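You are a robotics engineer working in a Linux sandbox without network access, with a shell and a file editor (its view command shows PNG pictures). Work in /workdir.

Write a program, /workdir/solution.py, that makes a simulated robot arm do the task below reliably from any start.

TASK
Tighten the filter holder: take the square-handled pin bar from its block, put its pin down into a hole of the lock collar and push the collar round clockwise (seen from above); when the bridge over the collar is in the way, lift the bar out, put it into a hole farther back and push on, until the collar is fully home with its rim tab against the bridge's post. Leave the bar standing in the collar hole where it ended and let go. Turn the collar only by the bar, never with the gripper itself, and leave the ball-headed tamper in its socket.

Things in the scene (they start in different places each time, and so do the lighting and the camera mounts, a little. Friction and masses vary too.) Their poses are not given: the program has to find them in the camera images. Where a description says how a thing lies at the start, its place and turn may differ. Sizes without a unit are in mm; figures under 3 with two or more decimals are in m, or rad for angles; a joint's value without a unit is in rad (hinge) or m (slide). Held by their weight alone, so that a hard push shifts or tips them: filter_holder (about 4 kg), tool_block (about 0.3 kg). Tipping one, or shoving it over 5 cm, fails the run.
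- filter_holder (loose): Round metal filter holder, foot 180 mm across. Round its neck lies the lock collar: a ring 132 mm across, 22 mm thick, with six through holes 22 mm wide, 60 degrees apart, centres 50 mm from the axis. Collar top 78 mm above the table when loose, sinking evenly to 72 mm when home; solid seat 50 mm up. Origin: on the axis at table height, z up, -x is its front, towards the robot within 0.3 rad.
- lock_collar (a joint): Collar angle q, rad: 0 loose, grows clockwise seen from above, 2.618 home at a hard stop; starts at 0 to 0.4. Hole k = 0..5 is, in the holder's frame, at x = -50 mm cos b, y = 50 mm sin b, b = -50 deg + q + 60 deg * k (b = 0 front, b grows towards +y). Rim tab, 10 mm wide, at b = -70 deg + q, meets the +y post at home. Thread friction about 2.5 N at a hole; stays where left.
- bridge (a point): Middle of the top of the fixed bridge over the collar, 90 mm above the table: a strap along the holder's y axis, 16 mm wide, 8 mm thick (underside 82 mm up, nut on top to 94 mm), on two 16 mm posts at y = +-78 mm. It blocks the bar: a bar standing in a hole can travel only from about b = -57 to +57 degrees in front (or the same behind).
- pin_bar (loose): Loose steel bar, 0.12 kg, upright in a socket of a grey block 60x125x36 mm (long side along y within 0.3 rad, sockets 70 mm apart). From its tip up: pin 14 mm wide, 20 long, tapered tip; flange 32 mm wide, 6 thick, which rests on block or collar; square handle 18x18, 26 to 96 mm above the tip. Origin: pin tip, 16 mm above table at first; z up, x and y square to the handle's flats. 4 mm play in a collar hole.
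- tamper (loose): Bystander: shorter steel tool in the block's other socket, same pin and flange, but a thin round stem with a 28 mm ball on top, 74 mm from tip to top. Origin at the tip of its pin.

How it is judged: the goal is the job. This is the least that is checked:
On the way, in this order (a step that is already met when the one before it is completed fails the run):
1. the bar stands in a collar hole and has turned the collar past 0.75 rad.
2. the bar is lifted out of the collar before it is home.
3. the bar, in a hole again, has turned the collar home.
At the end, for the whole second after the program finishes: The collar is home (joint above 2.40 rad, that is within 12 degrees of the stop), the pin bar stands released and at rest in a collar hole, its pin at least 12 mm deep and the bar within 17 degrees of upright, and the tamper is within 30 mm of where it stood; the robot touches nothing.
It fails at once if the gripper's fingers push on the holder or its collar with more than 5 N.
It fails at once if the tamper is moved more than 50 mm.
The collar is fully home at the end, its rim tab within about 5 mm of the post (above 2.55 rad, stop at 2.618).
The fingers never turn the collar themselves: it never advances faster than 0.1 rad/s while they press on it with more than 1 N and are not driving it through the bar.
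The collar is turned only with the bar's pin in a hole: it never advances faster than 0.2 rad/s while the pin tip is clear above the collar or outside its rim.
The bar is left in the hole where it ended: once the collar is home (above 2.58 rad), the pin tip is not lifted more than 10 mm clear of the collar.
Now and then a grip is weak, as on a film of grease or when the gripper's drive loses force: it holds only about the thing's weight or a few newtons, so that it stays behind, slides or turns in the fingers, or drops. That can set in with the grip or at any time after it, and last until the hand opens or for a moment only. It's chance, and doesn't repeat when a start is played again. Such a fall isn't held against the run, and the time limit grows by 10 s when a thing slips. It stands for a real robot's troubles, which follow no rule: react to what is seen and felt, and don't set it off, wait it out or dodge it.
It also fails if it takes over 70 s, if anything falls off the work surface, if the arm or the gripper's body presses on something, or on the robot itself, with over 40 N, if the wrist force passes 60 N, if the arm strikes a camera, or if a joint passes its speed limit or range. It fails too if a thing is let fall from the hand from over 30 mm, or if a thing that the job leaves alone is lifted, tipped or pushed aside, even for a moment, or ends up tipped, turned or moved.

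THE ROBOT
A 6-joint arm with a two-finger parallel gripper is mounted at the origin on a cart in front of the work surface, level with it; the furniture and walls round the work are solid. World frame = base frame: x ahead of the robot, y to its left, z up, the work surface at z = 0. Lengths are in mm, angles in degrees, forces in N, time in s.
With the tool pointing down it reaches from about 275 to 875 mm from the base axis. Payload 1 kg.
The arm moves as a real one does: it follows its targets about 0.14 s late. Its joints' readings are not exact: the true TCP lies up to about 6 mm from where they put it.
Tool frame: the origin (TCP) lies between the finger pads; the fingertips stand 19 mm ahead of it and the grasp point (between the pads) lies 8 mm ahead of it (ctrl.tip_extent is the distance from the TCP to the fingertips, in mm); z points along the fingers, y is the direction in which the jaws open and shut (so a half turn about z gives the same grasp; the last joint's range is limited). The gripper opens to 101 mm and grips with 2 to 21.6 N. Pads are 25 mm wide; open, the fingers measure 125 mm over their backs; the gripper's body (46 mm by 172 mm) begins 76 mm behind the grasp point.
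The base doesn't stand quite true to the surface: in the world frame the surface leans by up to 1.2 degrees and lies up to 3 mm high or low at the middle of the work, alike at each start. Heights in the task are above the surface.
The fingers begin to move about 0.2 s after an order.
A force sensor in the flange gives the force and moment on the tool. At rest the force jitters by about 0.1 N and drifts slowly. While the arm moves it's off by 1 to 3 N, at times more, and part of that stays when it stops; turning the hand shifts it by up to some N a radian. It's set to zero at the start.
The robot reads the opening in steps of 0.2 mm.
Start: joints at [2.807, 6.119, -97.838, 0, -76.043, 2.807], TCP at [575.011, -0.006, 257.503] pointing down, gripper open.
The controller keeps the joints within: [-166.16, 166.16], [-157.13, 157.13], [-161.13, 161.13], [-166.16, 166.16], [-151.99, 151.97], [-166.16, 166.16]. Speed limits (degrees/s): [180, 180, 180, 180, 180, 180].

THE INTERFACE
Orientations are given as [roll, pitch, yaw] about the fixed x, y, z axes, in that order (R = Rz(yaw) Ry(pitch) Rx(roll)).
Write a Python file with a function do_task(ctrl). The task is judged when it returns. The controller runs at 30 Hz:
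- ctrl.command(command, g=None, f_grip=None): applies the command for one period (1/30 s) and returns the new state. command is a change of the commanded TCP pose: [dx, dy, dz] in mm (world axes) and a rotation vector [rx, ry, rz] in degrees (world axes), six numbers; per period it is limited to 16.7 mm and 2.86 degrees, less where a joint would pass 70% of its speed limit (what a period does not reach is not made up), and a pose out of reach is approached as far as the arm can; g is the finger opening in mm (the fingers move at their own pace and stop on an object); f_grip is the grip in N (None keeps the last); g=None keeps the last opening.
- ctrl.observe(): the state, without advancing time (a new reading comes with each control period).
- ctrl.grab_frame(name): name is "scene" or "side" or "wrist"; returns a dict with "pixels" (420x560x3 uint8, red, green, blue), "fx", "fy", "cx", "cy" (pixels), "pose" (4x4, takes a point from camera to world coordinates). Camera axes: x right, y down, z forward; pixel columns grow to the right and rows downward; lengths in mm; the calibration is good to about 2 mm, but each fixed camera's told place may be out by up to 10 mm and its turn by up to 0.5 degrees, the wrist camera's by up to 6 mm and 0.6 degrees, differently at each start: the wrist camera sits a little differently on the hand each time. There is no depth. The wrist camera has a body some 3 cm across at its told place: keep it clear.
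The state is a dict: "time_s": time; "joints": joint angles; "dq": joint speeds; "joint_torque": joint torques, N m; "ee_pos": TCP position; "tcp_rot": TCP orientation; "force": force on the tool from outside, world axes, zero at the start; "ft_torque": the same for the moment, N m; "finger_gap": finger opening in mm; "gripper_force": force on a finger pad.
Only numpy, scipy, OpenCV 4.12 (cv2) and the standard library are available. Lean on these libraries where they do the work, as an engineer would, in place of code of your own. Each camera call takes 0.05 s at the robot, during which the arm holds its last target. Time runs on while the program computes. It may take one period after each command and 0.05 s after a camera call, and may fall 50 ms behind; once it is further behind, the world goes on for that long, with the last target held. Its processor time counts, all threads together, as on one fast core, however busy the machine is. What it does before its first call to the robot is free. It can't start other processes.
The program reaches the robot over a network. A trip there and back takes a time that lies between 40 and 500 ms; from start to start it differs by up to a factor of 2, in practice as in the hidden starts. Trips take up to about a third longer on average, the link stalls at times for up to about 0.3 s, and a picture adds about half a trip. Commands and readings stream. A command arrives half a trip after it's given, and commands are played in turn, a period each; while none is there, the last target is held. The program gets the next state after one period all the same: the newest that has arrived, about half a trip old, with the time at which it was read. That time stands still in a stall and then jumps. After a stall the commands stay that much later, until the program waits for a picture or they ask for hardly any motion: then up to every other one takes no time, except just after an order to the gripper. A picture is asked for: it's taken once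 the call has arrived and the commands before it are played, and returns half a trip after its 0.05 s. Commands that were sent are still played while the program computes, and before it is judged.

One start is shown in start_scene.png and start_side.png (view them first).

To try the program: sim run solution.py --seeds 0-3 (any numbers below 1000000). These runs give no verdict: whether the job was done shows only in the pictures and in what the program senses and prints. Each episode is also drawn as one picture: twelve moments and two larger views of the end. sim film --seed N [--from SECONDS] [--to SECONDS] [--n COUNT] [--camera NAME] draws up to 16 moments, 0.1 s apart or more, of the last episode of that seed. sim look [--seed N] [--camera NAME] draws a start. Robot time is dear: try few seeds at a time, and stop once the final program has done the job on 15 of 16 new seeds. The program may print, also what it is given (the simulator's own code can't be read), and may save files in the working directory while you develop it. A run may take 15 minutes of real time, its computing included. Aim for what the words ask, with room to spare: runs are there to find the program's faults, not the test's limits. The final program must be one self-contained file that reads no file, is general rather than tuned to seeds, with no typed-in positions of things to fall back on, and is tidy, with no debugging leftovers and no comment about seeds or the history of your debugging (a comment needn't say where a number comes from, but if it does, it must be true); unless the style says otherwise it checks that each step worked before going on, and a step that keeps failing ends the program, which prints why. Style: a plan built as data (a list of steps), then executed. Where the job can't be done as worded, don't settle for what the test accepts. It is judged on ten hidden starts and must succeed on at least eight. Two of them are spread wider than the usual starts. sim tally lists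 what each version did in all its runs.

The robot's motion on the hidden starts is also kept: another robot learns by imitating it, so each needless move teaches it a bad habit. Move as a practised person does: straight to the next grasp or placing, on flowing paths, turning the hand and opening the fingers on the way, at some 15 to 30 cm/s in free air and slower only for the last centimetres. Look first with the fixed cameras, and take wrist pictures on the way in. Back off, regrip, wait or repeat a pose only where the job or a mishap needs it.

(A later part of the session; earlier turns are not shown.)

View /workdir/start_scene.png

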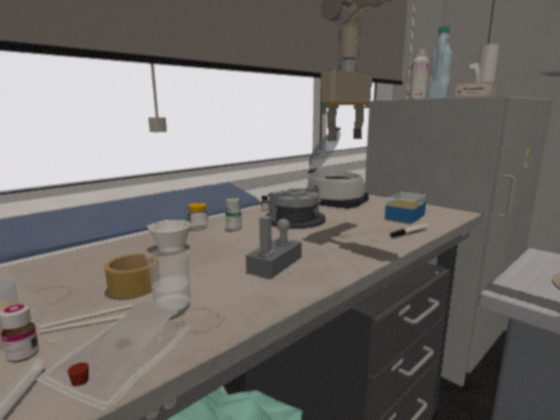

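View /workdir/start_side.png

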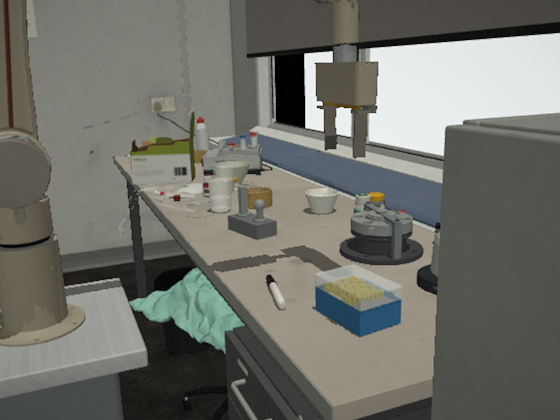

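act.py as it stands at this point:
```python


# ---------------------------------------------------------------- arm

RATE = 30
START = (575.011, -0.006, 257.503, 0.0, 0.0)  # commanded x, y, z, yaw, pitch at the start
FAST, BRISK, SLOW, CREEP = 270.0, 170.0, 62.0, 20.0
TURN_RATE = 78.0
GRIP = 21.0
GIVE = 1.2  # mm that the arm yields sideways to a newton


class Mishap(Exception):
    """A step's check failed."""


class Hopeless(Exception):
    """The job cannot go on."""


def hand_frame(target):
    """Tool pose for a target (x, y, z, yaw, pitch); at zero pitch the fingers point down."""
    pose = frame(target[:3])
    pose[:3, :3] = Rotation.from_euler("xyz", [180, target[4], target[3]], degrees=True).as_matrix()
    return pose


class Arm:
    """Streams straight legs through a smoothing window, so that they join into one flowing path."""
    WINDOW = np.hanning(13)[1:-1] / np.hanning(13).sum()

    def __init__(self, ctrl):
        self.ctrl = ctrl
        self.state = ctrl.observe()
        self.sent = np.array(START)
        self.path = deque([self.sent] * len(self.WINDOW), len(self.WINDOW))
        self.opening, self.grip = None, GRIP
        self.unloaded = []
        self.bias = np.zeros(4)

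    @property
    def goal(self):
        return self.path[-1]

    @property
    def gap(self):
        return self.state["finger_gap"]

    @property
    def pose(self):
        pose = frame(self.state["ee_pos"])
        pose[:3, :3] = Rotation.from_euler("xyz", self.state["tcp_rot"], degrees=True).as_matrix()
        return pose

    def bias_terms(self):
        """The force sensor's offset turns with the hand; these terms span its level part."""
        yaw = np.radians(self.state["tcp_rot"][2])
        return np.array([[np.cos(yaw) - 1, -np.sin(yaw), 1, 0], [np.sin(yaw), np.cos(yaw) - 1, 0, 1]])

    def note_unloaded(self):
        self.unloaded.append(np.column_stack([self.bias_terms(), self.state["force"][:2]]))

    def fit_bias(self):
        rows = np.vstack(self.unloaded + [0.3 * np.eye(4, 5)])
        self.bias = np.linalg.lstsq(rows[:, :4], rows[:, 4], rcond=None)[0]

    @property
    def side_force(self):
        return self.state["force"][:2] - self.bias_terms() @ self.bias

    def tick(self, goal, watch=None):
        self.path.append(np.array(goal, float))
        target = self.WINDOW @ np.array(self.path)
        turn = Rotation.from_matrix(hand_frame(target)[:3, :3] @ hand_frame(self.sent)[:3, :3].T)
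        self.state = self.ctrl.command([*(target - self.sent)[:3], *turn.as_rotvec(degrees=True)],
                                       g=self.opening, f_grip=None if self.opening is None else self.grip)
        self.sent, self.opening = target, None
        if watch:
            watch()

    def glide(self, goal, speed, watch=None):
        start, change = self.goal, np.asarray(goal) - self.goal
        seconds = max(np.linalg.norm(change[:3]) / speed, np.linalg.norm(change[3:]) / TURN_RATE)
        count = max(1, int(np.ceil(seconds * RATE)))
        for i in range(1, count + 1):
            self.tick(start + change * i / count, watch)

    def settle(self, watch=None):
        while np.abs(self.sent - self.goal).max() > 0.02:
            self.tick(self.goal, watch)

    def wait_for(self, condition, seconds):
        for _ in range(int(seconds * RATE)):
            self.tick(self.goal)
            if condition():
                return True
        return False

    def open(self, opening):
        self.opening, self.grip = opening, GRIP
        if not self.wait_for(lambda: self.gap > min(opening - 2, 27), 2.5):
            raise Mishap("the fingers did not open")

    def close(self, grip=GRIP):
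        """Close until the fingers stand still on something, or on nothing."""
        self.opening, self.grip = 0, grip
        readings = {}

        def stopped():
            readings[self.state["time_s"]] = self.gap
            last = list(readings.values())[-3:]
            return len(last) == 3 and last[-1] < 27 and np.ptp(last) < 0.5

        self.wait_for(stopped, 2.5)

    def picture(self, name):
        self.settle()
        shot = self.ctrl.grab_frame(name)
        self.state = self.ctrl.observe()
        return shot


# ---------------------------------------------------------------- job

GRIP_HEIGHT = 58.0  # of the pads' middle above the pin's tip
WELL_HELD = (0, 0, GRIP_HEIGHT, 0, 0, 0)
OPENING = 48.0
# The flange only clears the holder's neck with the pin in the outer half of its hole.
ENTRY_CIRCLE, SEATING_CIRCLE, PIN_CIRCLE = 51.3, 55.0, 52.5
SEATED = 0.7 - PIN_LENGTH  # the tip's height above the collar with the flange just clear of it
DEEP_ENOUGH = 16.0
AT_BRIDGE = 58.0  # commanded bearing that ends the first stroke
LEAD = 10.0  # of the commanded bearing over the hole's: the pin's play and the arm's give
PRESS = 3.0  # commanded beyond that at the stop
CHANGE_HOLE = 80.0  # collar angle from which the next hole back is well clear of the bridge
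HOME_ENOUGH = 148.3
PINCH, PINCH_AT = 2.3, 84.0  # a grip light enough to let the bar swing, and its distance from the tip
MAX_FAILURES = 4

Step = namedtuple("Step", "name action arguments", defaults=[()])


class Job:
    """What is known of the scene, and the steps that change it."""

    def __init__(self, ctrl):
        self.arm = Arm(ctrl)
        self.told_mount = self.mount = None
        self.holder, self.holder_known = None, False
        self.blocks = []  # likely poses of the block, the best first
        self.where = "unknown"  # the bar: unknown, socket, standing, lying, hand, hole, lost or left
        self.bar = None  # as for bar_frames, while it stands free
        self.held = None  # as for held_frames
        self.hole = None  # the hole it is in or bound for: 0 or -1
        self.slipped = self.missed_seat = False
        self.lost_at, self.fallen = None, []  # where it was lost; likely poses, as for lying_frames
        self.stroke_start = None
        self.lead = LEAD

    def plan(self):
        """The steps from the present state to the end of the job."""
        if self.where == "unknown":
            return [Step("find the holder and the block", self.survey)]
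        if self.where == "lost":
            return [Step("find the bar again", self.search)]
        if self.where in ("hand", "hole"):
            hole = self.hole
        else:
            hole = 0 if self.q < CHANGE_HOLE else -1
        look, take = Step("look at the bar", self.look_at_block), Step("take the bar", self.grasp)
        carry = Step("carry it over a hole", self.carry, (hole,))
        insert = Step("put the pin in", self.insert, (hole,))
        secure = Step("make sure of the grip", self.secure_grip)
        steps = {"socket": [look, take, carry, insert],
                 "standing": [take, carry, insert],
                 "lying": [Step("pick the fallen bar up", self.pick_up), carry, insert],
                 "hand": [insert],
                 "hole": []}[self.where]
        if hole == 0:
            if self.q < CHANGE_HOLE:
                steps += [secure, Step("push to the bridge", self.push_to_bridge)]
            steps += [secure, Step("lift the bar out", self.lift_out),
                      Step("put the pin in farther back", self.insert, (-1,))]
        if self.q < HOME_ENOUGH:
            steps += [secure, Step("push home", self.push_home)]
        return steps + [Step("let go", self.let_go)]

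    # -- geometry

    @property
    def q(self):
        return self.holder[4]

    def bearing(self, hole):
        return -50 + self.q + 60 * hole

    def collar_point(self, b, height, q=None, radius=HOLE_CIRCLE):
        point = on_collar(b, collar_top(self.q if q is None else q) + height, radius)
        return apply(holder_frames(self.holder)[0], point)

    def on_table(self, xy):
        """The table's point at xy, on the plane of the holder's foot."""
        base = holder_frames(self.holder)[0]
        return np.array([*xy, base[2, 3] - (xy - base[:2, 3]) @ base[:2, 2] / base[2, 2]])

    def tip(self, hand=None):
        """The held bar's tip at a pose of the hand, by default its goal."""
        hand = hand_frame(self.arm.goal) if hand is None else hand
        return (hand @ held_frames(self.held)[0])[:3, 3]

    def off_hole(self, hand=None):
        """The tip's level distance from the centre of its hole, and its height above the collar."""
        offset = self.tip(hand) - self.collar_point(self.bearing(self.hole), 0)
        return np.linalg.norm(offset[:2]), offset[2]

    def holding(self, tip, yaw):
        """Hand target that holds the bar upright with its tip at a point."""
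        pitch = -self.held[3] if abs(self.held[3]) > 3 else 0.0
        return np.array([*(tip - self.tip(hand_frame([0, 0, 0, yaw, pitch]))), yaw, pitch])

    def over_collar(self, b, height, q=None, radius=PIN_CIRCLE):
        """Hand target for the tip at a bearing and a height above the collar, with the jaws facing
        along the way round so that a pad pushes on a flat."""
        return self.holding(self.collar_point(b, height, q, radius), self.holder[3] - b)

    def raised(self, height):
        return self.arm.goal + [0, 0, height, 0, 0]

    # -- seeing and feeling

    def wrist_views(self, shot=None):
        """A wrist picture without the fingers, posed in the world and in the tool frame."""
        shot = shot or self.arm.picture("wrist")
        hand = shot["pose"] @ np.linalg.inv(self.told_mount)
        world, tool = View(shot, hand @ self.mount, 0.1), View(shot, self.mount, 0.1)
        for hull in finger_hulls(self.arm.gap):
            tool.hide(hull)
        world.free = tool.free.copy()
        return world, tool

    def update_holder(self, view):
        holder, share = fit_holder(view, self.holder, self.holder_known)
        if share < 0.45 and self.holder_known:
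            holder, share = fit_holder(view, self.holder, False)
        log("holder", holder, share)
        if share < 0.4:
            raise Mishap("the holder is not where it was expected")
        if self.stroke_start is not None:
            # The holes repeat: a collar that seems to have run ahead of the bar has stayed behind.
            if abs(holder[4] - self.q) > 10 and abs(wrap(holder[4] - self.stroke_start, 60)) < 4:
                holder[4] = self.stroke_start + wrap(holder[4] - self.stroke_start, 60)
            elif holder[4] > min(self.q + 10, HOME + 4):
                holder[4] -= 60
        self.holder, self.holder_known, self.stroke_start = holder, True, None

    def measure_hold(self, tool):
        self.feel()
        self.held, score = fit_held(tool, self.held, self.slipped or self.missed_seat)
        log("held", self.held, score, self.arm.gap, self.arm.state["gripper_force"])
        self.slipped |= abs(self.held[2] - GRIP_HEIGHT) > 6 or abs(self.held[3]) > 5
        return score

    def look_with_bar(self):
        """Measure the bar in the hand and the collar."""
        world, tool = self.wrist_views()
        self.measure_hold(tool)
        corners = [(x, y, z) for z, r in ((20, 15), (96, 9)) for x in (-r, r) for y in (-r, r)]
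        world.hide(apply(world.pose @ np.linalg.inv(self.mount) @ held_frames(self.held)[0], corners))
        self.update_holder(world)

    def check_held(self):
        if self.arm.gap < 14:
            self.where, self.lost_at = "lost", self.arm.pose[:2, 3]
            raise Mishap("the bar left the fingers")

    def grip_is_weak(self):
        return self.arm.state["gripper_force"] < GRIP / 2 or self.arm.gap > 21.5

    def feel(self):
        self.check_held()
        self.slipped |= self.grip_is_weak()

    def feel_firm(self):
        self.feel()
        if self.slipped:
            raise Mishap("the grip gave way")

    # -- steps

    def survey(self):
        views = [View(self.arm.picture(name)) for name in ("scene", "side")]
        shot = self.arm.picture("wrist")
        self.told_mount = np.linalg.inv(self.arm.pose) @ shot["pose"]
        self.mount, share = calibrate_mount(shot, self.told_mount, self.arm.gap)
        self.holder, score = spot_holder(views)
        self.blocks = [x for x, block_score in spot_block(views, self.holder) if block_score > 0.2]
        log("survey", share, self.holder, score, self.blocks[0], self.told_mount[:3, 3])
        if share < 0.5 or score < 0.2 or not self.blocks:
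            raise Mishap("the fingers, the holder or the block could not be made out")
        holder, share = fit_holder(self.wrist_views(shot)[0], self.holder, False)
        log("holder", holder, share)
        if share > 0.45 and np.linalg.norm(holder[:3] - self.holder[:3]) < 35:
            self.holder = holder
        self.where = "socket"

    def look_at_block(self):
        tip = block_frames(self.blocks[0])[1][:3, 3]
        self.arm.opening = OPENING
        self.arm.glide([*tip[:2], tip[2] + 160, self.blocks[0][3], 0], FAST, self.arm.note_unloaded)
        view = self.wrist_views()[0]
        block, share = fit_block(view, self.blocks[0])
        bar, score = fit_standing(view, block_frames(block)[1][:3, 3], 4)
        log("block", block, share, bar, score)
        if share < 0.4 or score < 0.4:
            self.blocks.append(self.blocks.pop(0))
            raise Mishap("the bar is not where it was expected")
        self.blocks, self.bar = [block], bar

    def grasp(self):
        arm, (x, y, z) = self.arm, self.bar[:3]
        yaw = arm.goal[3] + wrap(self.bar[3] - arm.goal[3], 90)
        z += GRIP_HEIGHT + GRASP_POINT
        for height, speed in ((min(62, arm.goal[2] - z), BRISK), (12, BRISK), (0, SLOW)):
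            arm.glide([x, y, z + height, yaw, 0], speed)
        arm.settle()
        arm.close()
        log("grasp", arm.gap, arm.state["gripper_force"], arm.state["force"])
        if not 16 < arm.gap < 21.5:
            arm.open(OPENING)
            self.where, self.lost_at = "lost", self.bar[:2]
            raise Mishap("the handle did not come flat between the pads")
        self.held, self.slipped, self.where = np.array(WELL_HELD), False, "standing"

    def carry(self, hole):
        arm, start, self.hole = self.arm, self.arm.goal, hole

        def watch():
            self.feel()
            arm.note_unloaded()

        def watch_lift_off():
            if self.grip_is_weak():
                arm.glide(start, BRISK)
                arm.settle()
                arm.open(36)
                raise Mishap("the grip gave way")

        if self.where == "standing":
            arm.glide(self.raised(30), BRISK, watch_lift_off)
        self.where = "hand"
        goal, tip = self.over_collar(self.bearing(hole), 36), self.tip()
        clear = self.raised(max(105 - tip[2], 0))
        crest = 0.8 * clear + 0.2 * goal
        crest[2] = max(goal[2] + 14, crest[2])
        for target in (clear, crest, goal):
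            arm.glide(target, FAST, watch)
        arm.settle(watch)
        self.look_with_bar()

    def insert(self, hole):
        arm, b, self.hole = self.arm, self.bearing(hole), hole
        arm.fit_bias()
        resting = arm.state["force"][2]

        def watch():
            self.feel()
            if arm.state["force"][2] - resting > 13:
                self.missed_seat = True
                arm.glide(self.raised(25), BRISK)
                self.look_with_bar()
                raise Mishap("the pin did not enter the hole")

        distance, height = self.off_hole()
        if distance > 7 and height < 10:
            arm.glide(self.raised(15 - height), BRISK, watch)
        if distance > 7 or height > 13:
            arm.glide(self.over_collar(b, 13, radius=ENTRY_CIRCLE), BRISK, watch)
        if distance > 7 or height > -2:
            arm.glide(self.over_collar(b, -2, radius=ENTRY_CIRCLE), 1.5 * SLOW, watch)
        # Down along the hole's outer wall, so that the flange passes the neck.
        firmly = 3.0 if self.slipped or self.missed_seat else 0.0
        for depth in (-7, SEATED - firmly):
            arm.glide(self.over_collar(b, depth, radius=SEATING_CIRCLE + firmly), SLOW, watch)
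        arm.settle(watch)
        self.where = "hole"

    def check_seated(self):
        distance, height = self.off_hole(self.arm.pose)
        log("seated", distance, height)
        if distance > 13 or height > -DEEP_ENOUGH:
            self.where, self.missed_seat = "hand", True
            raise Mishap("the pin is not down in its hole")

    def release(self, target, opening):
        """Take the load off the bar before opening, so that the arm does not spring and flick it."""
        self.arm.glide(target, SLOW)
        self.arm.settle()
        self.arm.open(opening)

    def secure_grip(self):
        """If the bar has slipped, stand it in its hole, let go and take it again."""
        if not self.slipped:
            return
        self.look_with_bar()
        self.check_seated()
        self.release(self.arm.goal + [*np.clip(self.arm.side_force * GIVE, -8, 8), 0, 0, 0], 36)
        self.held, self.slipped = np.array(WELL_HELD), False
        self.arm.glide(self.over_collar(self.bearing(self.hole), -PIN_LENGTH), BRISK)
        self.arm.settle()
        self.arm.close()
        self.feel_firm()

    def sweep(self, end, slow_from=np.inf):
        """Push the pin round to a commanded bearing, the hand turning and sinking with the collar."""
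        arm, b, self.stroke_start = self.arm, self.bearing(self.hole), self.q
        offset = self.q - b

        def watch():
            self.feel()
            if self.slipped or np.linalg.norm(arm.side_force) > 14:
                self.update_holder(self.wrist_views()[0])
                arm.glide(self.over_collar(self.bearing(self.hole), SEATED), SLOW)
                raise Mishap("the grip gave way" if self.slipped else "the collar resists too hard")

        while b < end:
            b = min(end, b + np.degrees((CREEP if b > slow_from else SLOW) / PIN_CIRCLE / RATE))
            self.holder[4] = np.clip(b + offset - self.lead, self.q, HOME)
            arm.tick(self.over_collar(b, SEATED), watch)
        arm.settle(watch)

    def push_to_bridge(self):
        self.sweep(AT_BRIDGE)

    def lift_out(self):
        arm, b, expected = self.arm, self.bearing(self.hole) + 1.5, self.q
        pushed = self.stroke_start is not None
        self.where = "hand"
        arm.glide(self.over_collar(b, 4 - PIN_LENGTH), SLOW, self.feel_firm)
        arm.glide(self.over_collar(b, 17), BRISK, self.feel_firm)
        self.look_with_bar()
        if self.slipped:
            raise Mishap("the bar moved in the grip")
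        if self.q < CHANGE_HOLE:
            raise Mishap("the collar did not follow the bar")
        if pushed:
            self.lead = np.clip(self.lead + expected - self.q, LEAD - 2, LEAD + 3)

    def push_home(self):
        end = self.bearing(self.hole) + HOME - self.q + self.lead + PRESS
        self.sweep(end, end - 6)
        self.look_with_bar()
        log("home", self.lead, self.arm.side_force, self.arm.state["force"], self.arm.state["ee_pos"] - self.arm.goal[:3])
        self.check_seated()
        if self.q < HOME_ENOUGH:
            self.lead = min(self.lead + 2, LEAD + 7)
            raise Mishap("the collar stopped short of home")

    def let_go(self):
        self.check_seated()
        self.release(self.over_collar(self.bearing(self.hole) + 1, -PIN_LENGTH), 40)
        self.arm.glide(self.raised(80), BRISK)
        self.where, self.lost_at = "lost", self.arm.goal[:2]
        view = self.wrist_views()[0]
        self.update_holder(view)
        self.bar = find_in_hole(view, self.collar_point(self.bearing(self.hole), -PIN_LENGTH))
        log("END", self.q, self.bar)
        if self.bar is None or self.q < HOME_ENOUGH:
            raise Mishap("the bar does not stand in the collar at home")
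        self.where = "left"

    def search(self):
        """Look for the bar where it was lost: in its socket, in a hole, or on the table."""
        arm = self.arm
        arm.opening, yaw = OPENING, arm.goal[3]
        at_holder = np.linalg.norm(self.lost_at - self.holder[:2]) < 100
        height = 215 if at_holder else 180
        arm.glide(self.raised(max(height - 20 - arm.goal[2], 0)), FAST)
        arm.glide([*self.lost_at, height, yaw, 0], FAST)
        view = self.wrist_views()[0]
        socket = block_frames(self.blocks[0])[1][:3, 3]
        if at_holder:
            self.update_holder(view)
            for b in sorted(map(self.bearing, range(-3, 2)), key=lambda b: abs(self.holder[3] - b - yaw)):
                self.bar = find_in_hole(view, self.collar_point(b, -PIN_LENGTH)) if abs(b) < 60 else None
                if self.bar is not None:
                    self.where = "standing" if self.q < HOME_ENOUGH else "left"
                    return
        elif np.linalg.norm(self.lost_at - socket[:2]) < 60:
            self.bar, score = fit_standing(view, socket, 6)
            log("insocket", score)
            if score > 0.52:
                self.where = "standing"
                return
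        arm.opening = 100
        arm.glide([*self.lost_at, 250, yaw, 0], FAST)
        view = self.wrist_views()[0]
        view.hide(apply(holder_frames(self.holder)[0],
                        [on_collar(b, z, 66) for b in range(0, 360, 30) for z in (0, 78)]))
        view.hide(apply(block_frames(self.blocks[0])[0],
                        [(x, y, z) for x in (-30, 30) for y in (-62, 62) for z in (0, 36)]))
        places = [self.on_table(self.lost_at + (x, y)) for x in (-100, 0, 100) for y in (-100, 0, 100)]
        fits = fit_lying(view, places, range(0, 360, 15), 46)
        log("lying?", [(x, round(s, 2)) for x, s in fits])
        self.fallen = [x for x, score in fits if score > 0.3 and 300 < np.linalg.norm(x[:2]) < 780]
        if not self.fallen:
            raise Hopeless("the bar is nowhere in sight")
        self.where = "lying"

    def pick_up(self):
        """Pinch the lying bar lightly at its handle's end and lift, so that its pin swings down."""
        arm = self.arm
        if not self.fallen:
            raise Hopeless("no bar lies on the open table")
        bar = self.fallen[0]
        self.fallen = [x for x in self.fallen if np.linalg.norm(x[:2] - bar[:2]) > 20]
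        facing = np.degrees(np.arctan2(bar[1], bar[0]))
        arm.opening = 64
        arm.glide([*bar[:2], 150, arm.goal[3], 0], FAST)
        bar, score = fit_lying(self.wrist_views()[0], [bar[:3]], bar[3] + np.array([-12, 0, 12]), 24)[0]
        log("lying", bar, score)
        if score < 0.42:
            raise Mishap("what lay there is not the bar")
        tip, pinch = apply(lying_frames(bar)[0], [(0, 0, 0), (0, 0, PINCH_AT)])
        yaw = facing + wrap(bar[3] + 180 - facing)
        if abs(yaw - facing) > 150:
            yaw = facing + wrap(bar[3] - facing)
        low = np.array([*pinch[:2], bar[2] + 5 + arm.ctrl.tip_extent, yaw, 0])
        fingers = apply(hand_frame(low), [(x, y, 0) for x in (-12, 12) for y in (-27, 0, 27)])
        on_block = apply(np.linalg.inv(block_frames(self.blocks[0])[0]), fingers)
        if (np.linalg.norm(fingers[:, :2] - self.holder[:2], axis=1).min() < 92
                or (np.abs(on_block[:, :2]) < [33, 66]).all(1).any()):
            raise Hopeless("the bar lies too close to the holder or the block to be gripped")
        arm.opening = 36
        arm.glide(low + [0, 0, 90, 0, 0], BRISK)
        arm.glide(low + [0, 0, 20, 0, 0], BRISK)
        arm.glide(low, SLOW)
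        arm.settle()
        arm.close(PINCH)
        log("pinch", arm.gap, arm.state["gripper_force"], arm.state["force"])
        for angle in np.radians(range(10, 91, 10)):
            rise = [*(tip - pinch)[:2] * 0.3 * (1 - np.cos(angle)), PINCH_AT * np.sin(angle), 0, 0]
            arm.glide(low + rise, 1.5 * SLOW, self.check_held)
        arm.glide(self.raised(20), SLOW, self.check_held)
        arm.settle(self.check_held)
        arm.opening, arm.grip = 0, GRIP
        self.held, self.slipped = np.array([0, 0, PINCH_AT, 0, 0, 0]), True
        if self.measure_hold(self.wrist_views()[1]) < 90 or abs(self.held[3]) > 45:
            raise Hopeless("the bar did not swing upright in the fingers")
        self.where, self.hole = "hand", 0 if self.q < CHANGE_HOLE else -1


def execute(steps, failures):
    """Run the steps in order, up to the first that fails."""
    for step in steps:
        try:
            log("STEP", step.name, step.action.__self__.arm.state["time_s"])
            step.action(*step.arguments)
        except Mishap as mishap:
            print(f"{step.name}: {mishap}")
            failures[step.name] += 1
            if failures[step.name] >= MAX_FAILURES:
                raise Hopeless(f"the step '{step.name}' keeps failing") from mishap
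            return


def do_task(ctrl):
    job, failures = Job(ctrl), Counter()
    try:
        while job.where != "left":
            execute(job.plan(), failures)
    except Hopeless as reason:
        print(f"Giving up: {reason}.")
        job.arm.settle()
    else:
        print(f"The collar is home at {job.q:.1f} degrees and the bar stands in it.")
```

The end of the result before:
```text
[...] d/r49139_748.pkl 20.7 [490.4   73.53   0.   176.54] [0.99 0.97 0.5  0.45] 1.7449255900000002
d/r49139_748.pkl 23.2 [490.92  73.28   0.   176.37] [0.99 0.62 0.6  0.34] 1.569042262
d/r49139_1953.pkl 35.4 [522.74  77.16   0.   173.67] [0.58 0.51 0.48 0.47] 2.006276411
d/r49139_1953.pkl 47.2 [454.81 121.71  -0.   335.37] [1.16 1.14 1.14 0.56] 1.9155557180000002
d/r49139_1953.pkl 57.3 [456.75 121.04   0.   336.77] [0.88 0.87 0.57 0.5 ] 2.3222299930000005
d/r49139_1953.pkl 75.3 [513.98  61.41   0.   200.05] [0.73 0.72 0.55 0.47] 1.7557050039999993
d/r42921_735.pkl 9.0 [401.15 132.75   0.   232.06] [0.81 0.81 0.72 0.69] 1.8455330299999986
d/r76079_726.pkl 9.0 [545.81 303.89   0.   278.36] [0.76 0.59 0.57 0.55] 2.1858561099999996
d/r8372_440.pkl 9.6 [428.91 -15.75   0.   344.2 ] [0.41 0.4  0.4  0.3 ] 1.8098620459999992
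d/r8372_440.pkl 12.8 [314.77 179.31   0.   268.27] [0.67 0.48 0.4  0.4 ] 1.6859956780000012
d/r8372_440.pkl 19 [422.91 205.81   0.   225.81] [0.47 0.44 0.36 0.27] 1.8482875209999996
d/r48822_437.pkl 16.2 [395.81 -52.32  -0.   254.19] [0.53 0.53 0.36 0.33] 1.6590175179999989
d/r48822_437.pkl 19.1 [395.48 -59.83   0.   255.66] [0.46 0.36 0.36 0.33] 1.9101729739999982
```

```bash
cd /workdir; python3 - <<'E'
s=open('act.py').read()
s=s.replace("if score > 0.3 and 300 <","if score > 0.5 and 300 <")
s=s.replace('''        bar, score = fit_lying(self.wrist_views()[0], [bar[:3]], bar[3] + np.array([-12, 0, 12]), 24)[0]
        log("lying", bar, score)
        if score < 0.42:
            raise Mishap("what lay there is not the bar")
''','''        fits = fit_lying(self.wrist_views()[0], [bar[:3]], bar[3] + np.array([-12, 0, 12]), 36)
        log("lying", fits)
        if not fits or fits[0][1] < 0.68:
            raise Mishap("what lay there is not the bar")
        bar = fits[0][0]
''')
s=s.replace("if share > 0.45 and np.linalg.norm(holder[:3] - self.holder[:3]) < 35:","if share > 0.45 and np.linalg.norm(holder[:3] - self.holder[:3]) < 35 and -6 < holder[4] < 35:")
s=s.replace('''        distance, height = self.off_hole()
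        if distance > 7 and height < 10:''','''        elsewhere, height = self.off_hole(arm.pose)[0] > 9, self.off_hole()[1]
        if elsewhere and height < 10:''').replace("if distance > 7 or height","if elsewhere or height")
s=s.replace('''        if share < 0.4:
            raise Mishap("the holder is''','''        if share < 0.4:
            self.holder_known = False
            raise Mishap("the holder is''')
s=s.replace('''        insert = Step("put the pin in", self.insert, (hole,))
''','''        aim = Step("look at the collar", self.look_with_bar)
        insert = Step("put the pin in", self.insert, (hole,))
''').replace("carry, insert]","carry, aim, insert]").replace('"hand": [insert],','"hand": [insert] if self.holder_known else [aim, insert],')
s=s.replace('''        arm.settle(watch)
        self.look_with_bar()

    def insert''','''        arm.settle(watch)

    def insert''')
s=s.replace('''        for height, speed in ((min(62, arm.goal[2] - z), BRISK), (12, BRISK), (0, SLOW)):
            arm.glide([x, y, z + height, yaw, 0], speed)''','''        for height, speed in ((62, BRISK), (12, BRISK), (0, SLOW)):
            arm.glide([x, y, min(z + height, max(arm.goal[2], z)), yaw, 0], speed)''')
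s=s.replace('''        self.where, self.hole = "hand", 0 if self.q < CHANGE_HOLE else -1
''','''        self.where = "hand"
''')
open('act.py','w').write(s)
E
cat > build.sh <<'E'
cat vis.py act.py | grep -vE '^\s*log\(' > solution.py
E
sh build.sh; awk 'length>110{print FILENAME":"FNR": "length}' solution.py; cat solution.py
```

```text
solution.py:263: 113
"""Tighten the filter holder's lock collar with the pin bar.

The fixed cameras find the holder and the tool block, and the wrist camera refines them on the
way in, all by fitting the edges of simple solid models. The job is a list of steps, built from
what is known of the bar and the collar, and built anew whenever a step's check fails.
Lengths are in mm, angles in degrees, forces in N.
"""
from collections import Counter, deque, namedtuple
from copy import copy
from itertools import product

import cv2
import numpy as np
from scipy import ndimage
from scipy.spatial.transform import Rotation

cv2.setNumThreads(1)

# ---------------------------------------------------------------- geometry

HOLE_CIRCLE = 50.0
COLLAR_THICKNESS = 22.0
HOME = 150.0
PIN_LENGTH = 20.0
BLOCK_TOP = 36.0
SOCKET = 35.0
GRASP_POINT = 8.0
AXIS = np.linspace((0, 0, 0), (0, 0, 96), 9)  # along the bar
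DARK, GREY, LIGHT, TABLE, BLUISH = -2, -1, 0, 0, 1  # ranks of shade, for the sign of an edge


def frame(xyz=(0, 0, 0), yaw=0.0, lean=(0, 0)):
    """Pose matrix: a turn about z, then a lean (rotation vector about x and y), in degrees."""
    c, s = np.cos(np.radians(yaw)), np.sin(np.radians(yaw))
    pose = np.array([[c, -s, 0, xyz[0]], [s, c, 0, xyz[1]], [0, 0, 1, xyz[2]], [0, 0, 0, 1.0]])
    if lean[0] or lean[1]:
        pose[:3, :3] = cv2.Rodrigues(np.radians([lean[0], lean[1], 0.0]))[0] @ pose[:3, :3]
    return pose


def apply(pose, points):
    return np.asarray(points, float) @ pose[:3, :3].T + pose[:3, 3]


def unit(v):
    return v / (np.linalg.norm(v, axis=-1, keepdims=True) + 1e-9)


def wrap(angle, period=360.0):
    return (angle + period / 2) % period - period / 2


def on_collar(b, z=0.0, radius=HOLE_CIRCLE):
    """Point at bearing b in the holder's frame."""
    return np.array([-radius * np.cos(np.radians(b)), radius * np.sin(np.radians(b)), z])


def collar_top(q):
    return 78.0 - 6.0 * q / HOME


def line_samples(a, b, step):
    a, b = np.asarray(a, float), np.asarray(b, float)
    n = max(1, round(np.linalg.norm(b - a) / step))
    return a + np.outer((np.arange(n) + 0.5) / n, b - a), np.tile(unit(b - a), (n, 1))


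def circle_samples(centre, radius, step, u=(1, 0, 0), v=(0, 1, 0)):
    n = max(10, round(2 * np.pi * radius / step))
    angle = np.arange(n) * 2 * np.pi / n
    c, s = np.cos(angle), np.sin(angle)
    return centre + radius * (np.outer(c, u) + np.outer(s, v)), np.outer(c, v) - np.outer(s, u)


class Solid:
    """Box, cylinder, ball, disc or collar hole on one of a model's frames, from z0 up to z1."""
    ROUND_AXES = {"box": (0, 0, 0), "cylinder": (1, 1, 0), "disc": (1, 1, 0),
                  "hole": (1, 1, 0), "ball": (1, 1, 1)}

    def __init__(self, kind, link, width, z0, z1, shade, at=(0, 0), length=None):
        self.kind, self.link, self.shade = kind, link, shade
        self.centre = np.array([at[0], at[1], (z0 + z1) / 2])
        self.half = np.array([width, length or width, z1 - z0]) / 2
        self.round = np.array(self.ROUND_AXES[kind]) / self.half
        self.creases = {}

    def edges(self, eye, step):
        """Points and tangents of the solid's creases and of its outline seen from the eye."""
        c, h, up = self.centre, self.half, np.array([0, 0, self.half[2]])
        if step not in self.creases:
            if self.kind == "box":
                corners = np.array(list(np.ndindex(2, 2, 2))) * 2 - 1
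                self.creases[step] = [line_samples(c + a * h, c + b * h, step) for a in corners
                                      for b in corners if (b - a).sum() == 2 and (b >= a).all()]
            else:
                ends = {"cylinder": (up, -up), "disc": (up,), "hole": (up,), "ball": ()}[self.kind]
                self.creases[step] = [circle_samples(c + end, h[0], step) for end in ends]
        outline = []
        if self.kind in ("cylinder", "ball"):
            ray = (eye - c) * self.ROUND_AXES[self.kind]
            across = unit(np.array([-ray[1], ray[0], 0]))
            share = min(h[0] ** 2 / (ray @ ray), 1)
            middle, radius = c + share * ray, h[0] * np.sqrt(1 - share)
            if self.kind == "ball":
                outline = [circle_samples(middle, radius, step, across, np.cross(unit(ray), across))]
            else:
                outline = [line_samples(middle + s * across - up, middle + s * across + up, step)
                           for s in (radius, -radius)]
        elif self.kind == "hole":
            # The lower rim, carried along the line of sight into the hole's mouth.
            points, tangents = circle_samples(c - [0, 0, COLLAR_THICKNESS], h[0], step)
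            points = eye + (points - eye) * (eye[2] - c[2]) / (eye[2] - points[:, 2:])
            inside = np.linalg.norm(points - c, axis=1) < h[0] - 1.5
            outline = [(points[inside], tangents[inside])]
        return [np.vstack(part) for part in zip(*self.creases[step], *outline)]


class Model:
    """Solids on frames; frames(x) gives the frames' poses for the parameters x."""

    def __init__(self, solids, frames):
        self.solids, self.frames = solids, frames
        for name in ("link", "centre", "half", "round", "shade"):
            setattr(self, name, np.array([getattr(s, name) for s in solids]))

    def cast(self, poses, eye, targets):
        """First hit on each ray from the eye, as a share of the way to its target, and its solid."""
        pose = poses[self.link]
        origin = (np.einsum("sji,sj->si", pose[:, :3, :3], eye - pose[:, :3, 3]) - self.centre)
        origin, half = origin[:, :, None], self.half[:, :, None]
        ray = pose[:, :3, :3].transpose(0, 2, 1) @ (targets - eye).T + 1e-9
        middle, span = -origin / ray, half / np.abs(ray)
        enter, leave = (middle - span).max(1), (middle + span).min(1)
        origin, ray = origin * self.round[:, :, None], ray * self.round[:, :, None]
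        a, b = (ray * ray).sum(1) + 1e-12, (origin * ray).sum(1)
        root = b * b - a * ((origin * origin).sum(1) - 1)
        span = np.sqrt(np.maximum(root, 0))
        enter, leave = np.maximum(enter, (-b - span) / a), np.minimum(leave, (-b + span) / a)
        enter[(root <= 0) | (enter > leave) | (leave < 0)] = np.inf
        return enter.min(0), enter.argmin(0)

    def edges(self, x, view, step):
        """Visible edge samples: frame index, point in that frame, direction across the edge as
        seen (short where the edge is foreshortened), and the sign of the contrast that way."""
        poses = np.array(self.frames(x))
        eyes = [(view.eye - p[:3, 3]) @ p[:3, :3] for p in poses]
        parts = [s.edges(eyes[s.link], step) for s in self.solids]
        link = np.repeat(self.link, [len(p[0]) for p in parts])
        local, tangent = (np.vstack(part) for part in zip(*parts))
        points = place(poses, link, local)
        ray = points - view.eye
        seen = (1 - self.cast(poses, view.eye, points)[0]) * np.linalg.norm(ray, axis=1) < 1.5
        link, local, points, ray = link[seen], local[seen], points[seen], ray[seen]
        tangent = np.einsum("nij,nj->ni", poses[link, :3, :3], tangent[seen])
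        aside = np.cross(unit(ray), tangent)
        hit, solid = self.cast(poses, view.eye, np.vstack([points + unit(aside), points - unit(aside)]))
        plus, minus = np.where(np.isinf(hit), TABLE, self.shade[solid]).reshape(2, -1)
        return link, local, aside, np.sign(plus - minus)


def place(poses, link, local):
    return np.einsum("nij,nj->ni", poses[link, :3, :3], local) + poses[link, :3, 3]


def holder_frames(x):
    """x: position, yaw, collar angle, lean."""
    base = frame(x[:3], x[3], x[5:7])
    return [base, base @ frame((0, 0, collar_top(x[4])), -x[4])]


def block_frames(x):
    """x: position, yaw, the bar's side (+-1)."""
    base = frame(x[:3], x[3])
    return [base] + [base @ frame((0, side * SOCKET, BLOCK_TOP - PIN_LENGTH)) for side in (x[4], -x[4])]


def bar_frames(x):
    """x: position of the pin's tip, yaw, lean."""
    return [frame(x[:3], x[3], x[4:6])]


def bar_solids(link, shade=LIGHT):
    """Flange and handle, a little under size, as their edges show in pictures."""
    return [Solid("cylinder", link, 31.6, 20, 26, shade), Solid("box", link, 17.6, 26, 95.7, shade)]


HOLDER = Model(
    [Solid("cylinder", 0, 180, 0, 12, DARK), Solid("cylinder", 0, 116, 12, 50, DARK),
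     Solid("box", 0, 16, 82, 90, GREY, length=172), Solid("disc", 0, 25, 90, 94, LIGHT),
     Solid("cylinder", 1, 132, -COLLAR_THICKNESS, 0, LIGHT)]
    + [Solid("box", 0, 16, 12, 82, GREY, at=(0, y)) for y in (-78, 78)]
    + [Solid("disc", 0, 10, 90, 92, DARK, at=(0, y)) for y in (-78, 78)]
    + [Solid("hole", 1, 22.5, 0, 0.05, DARK, at=on_collar(-50 + 60 * k)) for k in range(6)],
    holder_frames)
BLOCK = Model(
    [Solid("box", 0, 60, 0, BLOCK_TOP, GREY, length=125), *bar_solids(1),
     Solid("cylinder", 2, 32, 20, 26, LIGHT), Solid("ball", 2, 28, 46, 74, LIGHT)], block_frames)
BAR = Model(bar_solids(0), bar_frames)
EMPTY_HOLE = Model([Solid("hole", 0, 22.5, PIN_LENGTH, PIN_LENGTH + 0.05, DARK)], lambda x: [frame(x)])

# ---------------------------------------------------------------- vision


Outline = namedtuple("Outline", "link local pixels normals sign length")


class View:
    """One picture with its camera; contrast is the step in log brightness that counts in full."""

    def __init__(self, shot, pose=None, contrast=0.25):
        self.contrast = contrast
        self.focal = np.array([shot["fx"], shot["fy"]])
        self.centre = np.array([shot["cx"], shot["cy"]])
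        self.pose = np.array(shot["pose"] if pose is None else pose, float)
        self.grey = cv2.GaussianBlur(cv2.cvtColor(shot["pixels"], cv2.COLOR_RGB2GRAY)
                                     .astype(np.float32), (0, 0), 0.7)
        self.pixels = shot["pixels"]
        self.free = np.zeros(self.grey.shape, np.uint8)
        self.free[3:-3, 3:-3] = 1
        self.gradients = {}

    @property
    def eye(self):
        return self.pose[:3, 3]

    def project(self, points):
        local = (points - self.eye) @ self.pose[:3, :3]
        return local[..., :2] / np.maximum(local[..., 2:], 1) * self.focal + self.centre

    def ray(self, pixel):
        return unit(self.pose[:3, :3] @ np.append((pixel - self.centre) / self.focal, 1))

    def hide(self, points):
        """Leave the part of the picture behind these points out of all fits."""
        hull = cv2.convexHull(np.round(self.project(points)).astype(np.int32))
        cv2.fillConvexPoly(self.free, hull, 0)
        cv2.polylines(self.free, [hull], True, 0, 5)

    def blueness(self):
        """The same view with blue over red, in percent, in place of brightness."""
        red, _, blue = cv2.split(cv2.GaussianBlur(self.pixels.astype(np.float32), (0, 0), 1) + 10)
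        view = copy(self)
        view.grey, view.gradients = 100 * blue / red, {}
        return view

    def shows(self, points):
        return sample(self.free, self.project(points)[None], cv2.INTER_NEAREST)[0] > 0

    def gradient(self, blur):
        """Gradient of the log brightness, scaled so that a step's height does not depend on blur."""
        if blur not in self.gradients:
            image = cv2.GaussianBlur(np.log(self.grey + 10), (0, 0), blur) * np.hypot(blur, 1) * 2.5
            self.gradients[blur] = np.dstack([cv2.Sobel(image, -1, 1, 0), cv2.Sobel(image, -1, 0, 1)]) / 8
        return self.gradients[blur]

    def outline(self, model, x, step):
        """The model's visible edge samples with their pixels, normals and lengths in the picture."""
        link, local, aside, sign = model.edges(x, self, step)
        points = place(np.array(model.frames(x)), link, local)
        pixels = self.project(points)
        keep = self.shows(points)
        normals = unit((aside @ self.pose[:3, :3])[:, :2])
        length = step * self.focal[0] * np.linalg.norm(aside, axis=1) / np.linalg.norm(points - self.eye, axis=1)
        return Outline(*(part[keep] for part in (link, local, pixels, normals, sign, length)))


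def sample(image, pixels, method=cv2.INTER_LINEAR):
    return cv2.remap(image, pixels.astype(np.float32), None, method)


def responses(view, outline, reach, stride):
    """Shifts of an outline over the picture, and how well each sample meets an edge at each."""
    offsets = np.arange(-reach, reach + 1, stride, dtype=np.float32)
    shifts = np.stack(np.meshgrid(offsets, offsets), -1).reshape(-1, 2)
    gradient = sample(view.gradient(0.6 * stride), outline.pixels.astype(np.float32)[:, None] + shifts)
    nx, ny = outline.normals.astype(np.float32).T[:, :, None]
    sign = outline.sign.astype(np.float32)[:, None]
    across = gradient[..., 0] * nx + gradient[..., 1] * ny
    along = np.abs(gradient[..., 0] * ny - gradient[..., 1] * nx)
    across = np.where(sign == 0, np.abs(across), across * sign)
    return shifts, np.clip((across - along) / view.contrast, -0.3, 1)


def match(view, model, x, step, reach, stride=1):
    """The best mean response of the model's edges, and the pixel where its origin then falls."""
    outline, origin = view.outline(model, x, step), view.project(np.asarray(x[:3], float))
    if len(outline.link) < 12:
        return 0.0, origin
    shifts, response = responses(view, outline, reach, stride)
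    score = response.mean(0)
    return float(score.max()), origin + shifts[score.argmax()]


def evidence(view, model, x, step, reach=0, stride=1):
    """Pixels of edge that the model explains, less a toll on those it expects in vain."""
    outline = view.outline(model, x, step)
    if len(outline.link) < 12:
        return 0.0
    return float((outline.length @ (responses(view, outline, reach, stride)[1] - 0.15)).max())


def find_edges(view, pixels, normals, sign, reach):
    """Offset along each normal to the likeliest edge within reach, and that edge's contrast."""
    offsets = np.arange(-reach - 1, reach + 1.1, 0.5)
    across = pixels[:, None] + normals[:, None] * offsets[:, None]
    along = normals[:, None, ::-1] * [1, -1]
    profile = np.mean([sample(view.grey, across + shift * along) for shift in (-1.5, 0, 1.5)], 0)
    slope = np.gradient(profile, 0.5, axis=1)
    slope = ndimage.gaussian_filter1d(slope, 1.0, axis=1)
    slope = np.where(sign[:, None] == 0, np.abs(slope), slope * sign[:, None])
    left, mid, right = slope[:, :-2], slope[:, 1:-1], slope[:, 2:]
    contrast = 3 * mid / (profile[:, 1:-1] + 10) * ((mid >= left) & (mid > right) & (mid > 0.6))
    best = (np.minimum(contrast, 2 * view.contrast) * np.exp(-(offsets[1:-1] / reach) ** 2)).argmax(1)
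    at = np.arange(len(best)), best
    fraction = (left[at] - right[at]) / np.minimum(left[at] - 2 * mid[at] + right[at], -1e-6) / 2
    return offsets[1:-1][best] + 0.5 * np.clip(fraction, -1, 1), contrast[at]


def refine(views, model, start, sigma, prior=None, step=3.0, reaches=(5, 3, 2, 2)):
    """Fit the model's edges to the pictures. Parameters of zero sigma stay fixed.

    Returns the parameters and the share of the model's edges that lie on a picture's edge."""
< truncated lines 324-800 >
...me."""
        shot = shot or self.arm.picture("wrist")
        hand = shot["pose"] @ np.linalg.inv(self.told_mount)
        world, tool = View(shot, hand @ self.mount, 0.1), View(shot, self.mount, 0.1)
        for hull in finger_hulls(self.arm.gap):
            tool.hide(hull)
        world.free = tool.free.copy()
        return world, tool

    def update_holder(self, view):
        holder, share = fit_holder(view, self.holder, self.holder_known)
        if share < 0.45 and self.holder_known:
            holder, share = fit_holder(view, self.holder, False)
        if share < 0.4:
            self.holder_known = False
            raise Mishap("the holder is not where it was expected")
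        if self.stroke_start is not None:
            # The holes repeat: a collar that seems to have run ahead of the bar has stayed behind.
            if abs(holder[4] - self.q) > 10 and abs(wrap(holder[4] - self.stroke_start, 60)) < 4:
                holder[4] = self.stroke_start + wrap(holder[4] - self.stroke_start, 60)
            elif holder[4] > min(self.q + 10, HOME + 4):
                holder[4] -= 60
        self.holder, self.holder_known, self.stroke_start = holder, True, None

    def measure_hold(self, tool):
        self.feel()
        self.held, score = fit_held(tool, self.held, self.slipped or self.missed_seat)
        self.slipped |= abs(self.held[2] - GRIP_HEIGHT) > 6 or abs(self.held[3]) > 5
        return score

    def look_with_bar(self):
        """Measure the bar in the hand and the collar."""
        world, tool = self.wrist_views()
        self.measure_hold(tool)
        corners = [(x, y, z) for z, r in ((20, 15), (96, 9)) for x in (-r, r) for y in (-r, r)]
        world.hide(apply(world.pose @ np.linalg.inv(self.mount) @ held_frames(self.held)[0], corners))
        self.update_holder(world)

    def check_held(self):
        if self.arm.gap < 14:
            self.where, self.lost_at = "lost", self.arm.pose[:2, 3]
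            raise Mishap("the bar left the fingers")

    def grip_is_weak(self):
        return self.arm.state["gripper_force"] < GRIP / 2 or self.arm.gap > 21.5

    def feel(self):
        self.check_held()
        self.slipped |= self.grip_is_weak()

    def feel_firm(self):
        self.feel()
        if self.slipped:
            raise Mishap("the grip gave way")

    # -- steps

    def survey(self):
        views = [View(self.arm.picture(name)) for name in ("scene", "side")]
        shot = self.arm.picture("wrist")
        self.told_mount = np.linalg.inv(self.arm.pose) @ shot["pose"]
        self.mount, share = calibrate_mount(shot, self.told_mount, self.arm.gap)
        self.holder, score = spot_holder(views)
        self.blocks = [x for x, block_score in spot_block(views, self.holder) if block_score > 0.2]
        if share < 0.5 or score < 0.2 or not self.blocks:
            raise Mishap("the fingers, the holder or the block could not be made out")
        holder, share = fit_holder(self.wrist_views(shot)[0], self.holder, False)
        if share > 0.45 and np.linalg.norm(holder[:3] - self.holder[:3]) < 35 and -6 < holder[4] < 35:
            self.holder = holder
        self.where = "socket"

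    def look_at_block(self):
        tip = block_frames(self.blocks[0])[1][:3, 3]
        self.arm.opening = OPENING
        self.arm.glide([*tip[:2], tip[2] + 160, self.blocks[0][3], 0], FAST, self.arm.note_unloaded)
        view = self.wrist_views()[0]
        block, share = fit_block(view, self.blocks[0])
        bar, score = fit_standing(view, block_frames(block)[1][:3, 3], 4)
        if share < 0.4 or score < 0.4:
            self.blocks.append(self.blocks.pop(0))
            raise Mishap("the bar is not where it was expected")
        self.blocks, self.bar = [block], bar

    def grasp(self):
        arm, (x, y, z) = self.arm, self.bar[:3]
        yaw = arm.goal[3] + wrap(self.bar[3] - arm.goal[3], 90)
        z += GRIP_HEIGHT + GRASP_POINT
        for height, speed in ((62, BRISK), (12, BRISK), (0, SLOW)):
            arm.glide([x, y, min(z + height, max(arm.goal[2], z)), yaw, 0], speed)
        arm.settle()
        arm.close()
        if not 16 < arm.gap < 21.5:
            arm.open(OPENING)
            self.where, self.lost_at = "lost", self.bar[:2]
            raise Mishap("the handle did not come flat between the pads")
        self.held, self.slipped, self.where = np.array(WELL_HELD), False, "standing"

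    def carry(self, hole):
        arm, start, self.hole = self.arm, self.arm.goal, hole

        def watch():
            self.feel()
            arm.note_unloaded()

        def watch_lift_off():
            if self.grip_is_weak():
                arm.glide(start, BRISK)
                arm.settle()
                arm.open(36)
                raise Mishap("the grip gave way")

        if self.where == "standing":
            arm.glide(self.raised(30), BRISK, watch_lift_off)
        self.where = "hand"
        goal, tip = self.over_collar(self.bearing(hole), 36), self.tip()
        clear = self.raised(max(105 - tip[2], 0))
        crest = 0.8 * clear + 0.2 * goal
        crest[2] = max(goal[2] + 14, crest[2])
        for target in (clear, crest, goal):
            arm.glide(target, FAST, watch)
        arm.settle(watch)

    def insert(self, hole):
        arm, b, self.hole = self.arm, self.bearing(hole), hole
        arm.fit_bias()
        resting = arm.state["force"][2]

        def watch():
            self.feel()
            if arm.state["force"][2] - resting > 13:
                self.missed_seat = True
                arm.glide(self.raised(25), BRISK)
                self.look_with_bar()
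                raise Mishap("the pin did not enter the hole")

        elsewhere, height = self.off_hole(arm.pose)[0] > 9, self.off_hole()[1]
        if elsewhere and height < 10:
            arm.glide(self.raised(15 - height), BRISK, watch)
        if elsewhere or height > 13:
            arm.glide(self.over_collar(b, 13, radius=ENTRY_CIRCLE), BRISK, watch)
        if elsewhere or height > -2:
            arm.glide(self.over_collar(b, -2, radius=ENTRY_CIRCLE), 1.5 * SLOW, watch)
        # Down along the hole's outer wall, so that the flange passes the neck.
        firmly = 3.0 if self.slipped or self.missed_seat else 0.0
        for depth in (-7, SEATED - firmly):
            arm.glide(self.over_collar(b, depth, radius=SEATING_CIRCLE + firmly), SLOW, watch)
        arm.settle(watch)
        self.where = "hole"

    def check_seated(self):
        distance, height = self.off_hole(self.arm.pose)
        if distance > 13 or height > -DEEP_ENOUGH:
            self.where, self.missed_seat = "hand", True
            raise Mishap("the pin is not down in its hole")

    def release(self, target, opening):
        """Take the load off the bar before opening, so that the arm does not spring and flick it."""
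        self.arm.glide(target, SLOW)
        self.arm.settle()
        self.arm.open(opening)

    def secure_grip(self):
        """If the bar has slipped, stand it in its hole, let go and take it again."""
        if not self.slipped:
            return
        self.look_with_bar()
        self.check_seated()
        self.release(self.arm.goal + [*np.clip(self.arm.side_force * GIVE, -8, 8), 0, 0, 0], 36)
        self.held, self.slipped = np.array(WELL_HELD), False
        self.arm.glide(self.over_collar(self.bearing(self.hole), -PIN_LENGTH), BRISK)
        self.arm.settle()
        self.arm.close()
        self.feel_firm()

    def sweep(self, end, slow_from=np.inf):
        """Push the pin round to a commanded bearing, the hand turning and sinking with the collar."""
        arm, b, self.stroke_start = self.arm, self.bearing(self.hole), self.q
        offset = self.q - b

        def watch():
            self.feel()
            if self.slipped or np.linalg.norm(arm.side_force) > 14:
                self.update_holder(self.wrist_views()[0])
                arm.glide(self.over_collar(self.bearing(self.hole), SEATED), SLOW)
                raise Mishap("the grip gave way" if self.slipped else "the collar resists too hard")

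        while b < end:
            b = min(end, b + np.degrees((CREEP if b > slow_from else SLOW) / PIN_CIRCLE / RATE))
            self.holder[4] = np.clip(b + offset - self.lead, self.q, HOME)
            arm.tick(self.over_collar(b, SEATED), watch)
        arm.settle(watch)

    def push_to_bridge(self):
        self.sweep(AT_BRIDGE)

    def lift_out(self):
        arm, b, expected = self.arm, self.bearing(self.hole) + 1.5, self.q
        pushed = self.stroke_start is not None
        self.where = "hand"
        arm.glide(self.over_collar(b, 4 - PIN_LENGTH), SLOW, self.feel_firm)
        arm.glide(self.over_collar(b, 17), BRISK, self.feel_firm)
        self.look_with_bar()
        if self.slipped:
            raise Mishap("the bar moved in the grip")
        if self.q < CHANGE_HOLE:
            raise Mishap("the collar did not follow the bar")
        if pushed:
            self.lead = np.clip(self.lead + expected - self.q, LEAD - 2, LEAD + 3)

    def push_home(self):
        end = self.bearing(self.hole) + HOME - self.q + self.lead + PRESS
        self.sweep(end, end - 6)
        self.look_with_bar()
        self.check_seated()
        if self.q < HOME_ENOUGH:
            self.lead = min(self.lead + 2, LEAD + 7)
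            raise Mishap("the collar stopped short of home")

    def let_go(self):
        self.check_seated()
        self.release(self.over_collar(self.bearing(self.hole) + 1, -PIN_LENGTH), 40)
        self.arm.glide(self.raised(80), BRISK)
        self.where, self.lost_at = "lost", self.arm.goal[:2]
        view = self.wrist_views()[0]
        self.update_holder(view)
        self.bar = find_in_hole(view, self.collar_point(self.bearing(self.hole), -PIN_LENGTH))
        if self.bar is None or self.q < HOME_ENOUGH:
            raise Mishap("the bar does not stand in the collar at home")
        self.where = "left"

    def search(self):
        """Look for the bar where it was lost: in its socket, in a hole, or on the table."""
        arm = self.arm
        arm.opening, yaw = OPENING, arm.goal[3]
        at_holder = np.linalg.norm(self.lost_at - self.holder[:2]) < 100
        height = 215 if at_holder else 180
        arm.glide(self.raised(max(height - 20 - arm.goal[2], 0)), FAST)
        arm.glide([*self.lost_at, height, yaw, 0], FAST)
        view = self.wrist_views()[0]
        socket = block_frames(self.blocks[0])[1][:3, 3]
        if at_holder:
            self.update_holder(view)
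            for b in sorted(map(self.bearing, range(-3, 2)), key=lambda b: abs(self.holder[3] - b - yaw)):
                self.bar = find_in_hole(view, self.collar_point(b, -PIN_LENGTH)) if abs(b) < 60 else None
                if self.bar is not None:
                    self.where = "standing" if self.q < HOME_ENOUGH else "left"
                    return
        elif np.linalg.norm(self.lost_at - socket[:2]) < 60:
            self.bar, score = fit_standing(view, socket, 6)
            if score > 0.52:
                self.where = "standing"
                return
        arm.opening = 100
        arm.glide([*self.lost_at, 250, yaw, 0], FAST)
        view = self.wrist_views()[0]
        view.hide(apply(holder_frames(self.holder)[0],
                        [on_collar(b, z, 66) for b in range(0, 360, 30) for z in (0, 78)]))
        view.hide(apply(block_frames(self.blocks[0])[0],
                        [(x, y, z) for x in (-30, 30) for y in (-62, 62) for z in (0, 36)]))
        places = [self.on_table(self.lost_at + (x, y)) for x in (-100, 0, 100) for y in (-100, 0, 100)]
        fits = fit_lying(view, places, range(0, 360, 15), 46)
        self.fallen = [x for x, score in fits if score > 0.5 and 300 < np.linalg.norm(x[:2]) < 780]
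        if not self.fallen:
            raise Hopeless("the bar is nowhere in sight")
        self.where = "lying"

    def pick_up(self):
        """Pinch the lying bar lightly at its handle's end and lift, so that its pin swings down."""
        arm = self.arm
        if not self.fallen:
            raise Hopeless("no bar lies on the open table")
        bar = self.fallen[0]
        self.fallen = [x for x in self.fallen if np.linalg.norm(x[:2] - bar[:2]) > 20]
        facing = np.degrees(np.arctan2(bar[1], bar[0]))
        arm.opening = 64
        arm.glide([*bar[:2], 150, arm.goal[3], 0], FAST)
        fits = fit_lying(self.wrist_views()[0], [bar[:3]], bar[3] + np.array([-12, 0, 12]), 36)
        if not fits or fits[0][1] < 0.68:
            raise Mishap("what lay there is not the bar")
        bar = fits[0][0]
        tip, pinch = apply(lying_frames(bar)[0], [(0, 0, 0), (0, 0, PINCH_AT)])
        yaw = facing + wrap(bar[3] + 180 - facing)
        if abs(yaw - facing) > 150:
            yaw = facing + wrap(bar[3] - facing)
        low = np.array([*pinch[:2], bar[2] + 5 + arm.ctrl.tip_extent, yaw, 0])
        fingers = apply(hand_frame(low), [(x, y, 0) for x in (-12, 12) for y in (-27, 0, 27)])
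        on_block = apply(np.linalg.inv(block_frames(self.blocks[0])[0]), fingers)
        if (np.linalg.norm(fingers[:, :2] - self.holder[:2], axis=1).min() < 92
                or (np.abs(on_block[:, :2]) < [33, 66]).all(1).any()):
            raise Hopeless("the bar lies too close to the holder or the block to be gripped")
        arm.opening = 36
        arm.glide(low + [0, 0, 90, 0, 0], BRISK)
        arm.glide(low + [0, 0, 20, 0, 0], BRISK)
        arm.glide(low, SLOW)
        arm.settle()
        arm.close(PINCH)
        for angle in np.radians(range(10, 91, 10)):
            rise = [*(tip - pinch)[:2] * 0.3 * (1 - np.cos(angle)), PINCH_AT * np.sin(angle), 0, 0]
            arm.glide(low + rise, 1.5 * SLOW, self.check_held)
        arm.glide(self.raised(20), SLOW, self.check_held)
        arm.settle(self.check_held)
        arm.opening, arm.grip = 0, GRIP
        self.held, self.slipped = np.array([0, 0, PINCH_AT, 0, 0, 0]), True
        if self.measure_hold(self.wrist_views()[1]) < 90 or abs(self.held[3]) > 45:
            raise Hopeless("the bar did not swing upright in the fingers")
        self.where = "hand"


def execute(steps, failures):
    """Run the steps in order, up to the first that fails."""
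    for step in steps:
        try:
            step.action(*step.arguments)
        except Mishap as mishap:
            print(f"{step.name}: {mishap}")
            failures[step.name] += 1
            if failures[step.name] >= MAX_FAILURES:
                raise Hopeless(f"the step '{step.name}' keeps failing") from mishap
            return


def do_task(ctrl):
    job, failures = Job(ctrl), Counter()
    try:
        while job.where != "left":
            execute(job.plan(), failures)
    except Hopeless as reason:
        print(f"Giving up: {reason}.")
        job.arm.settle()
    else:
        print(f"The collar is home at {job.q:.1f} degrees and the bar stands in it.")
```

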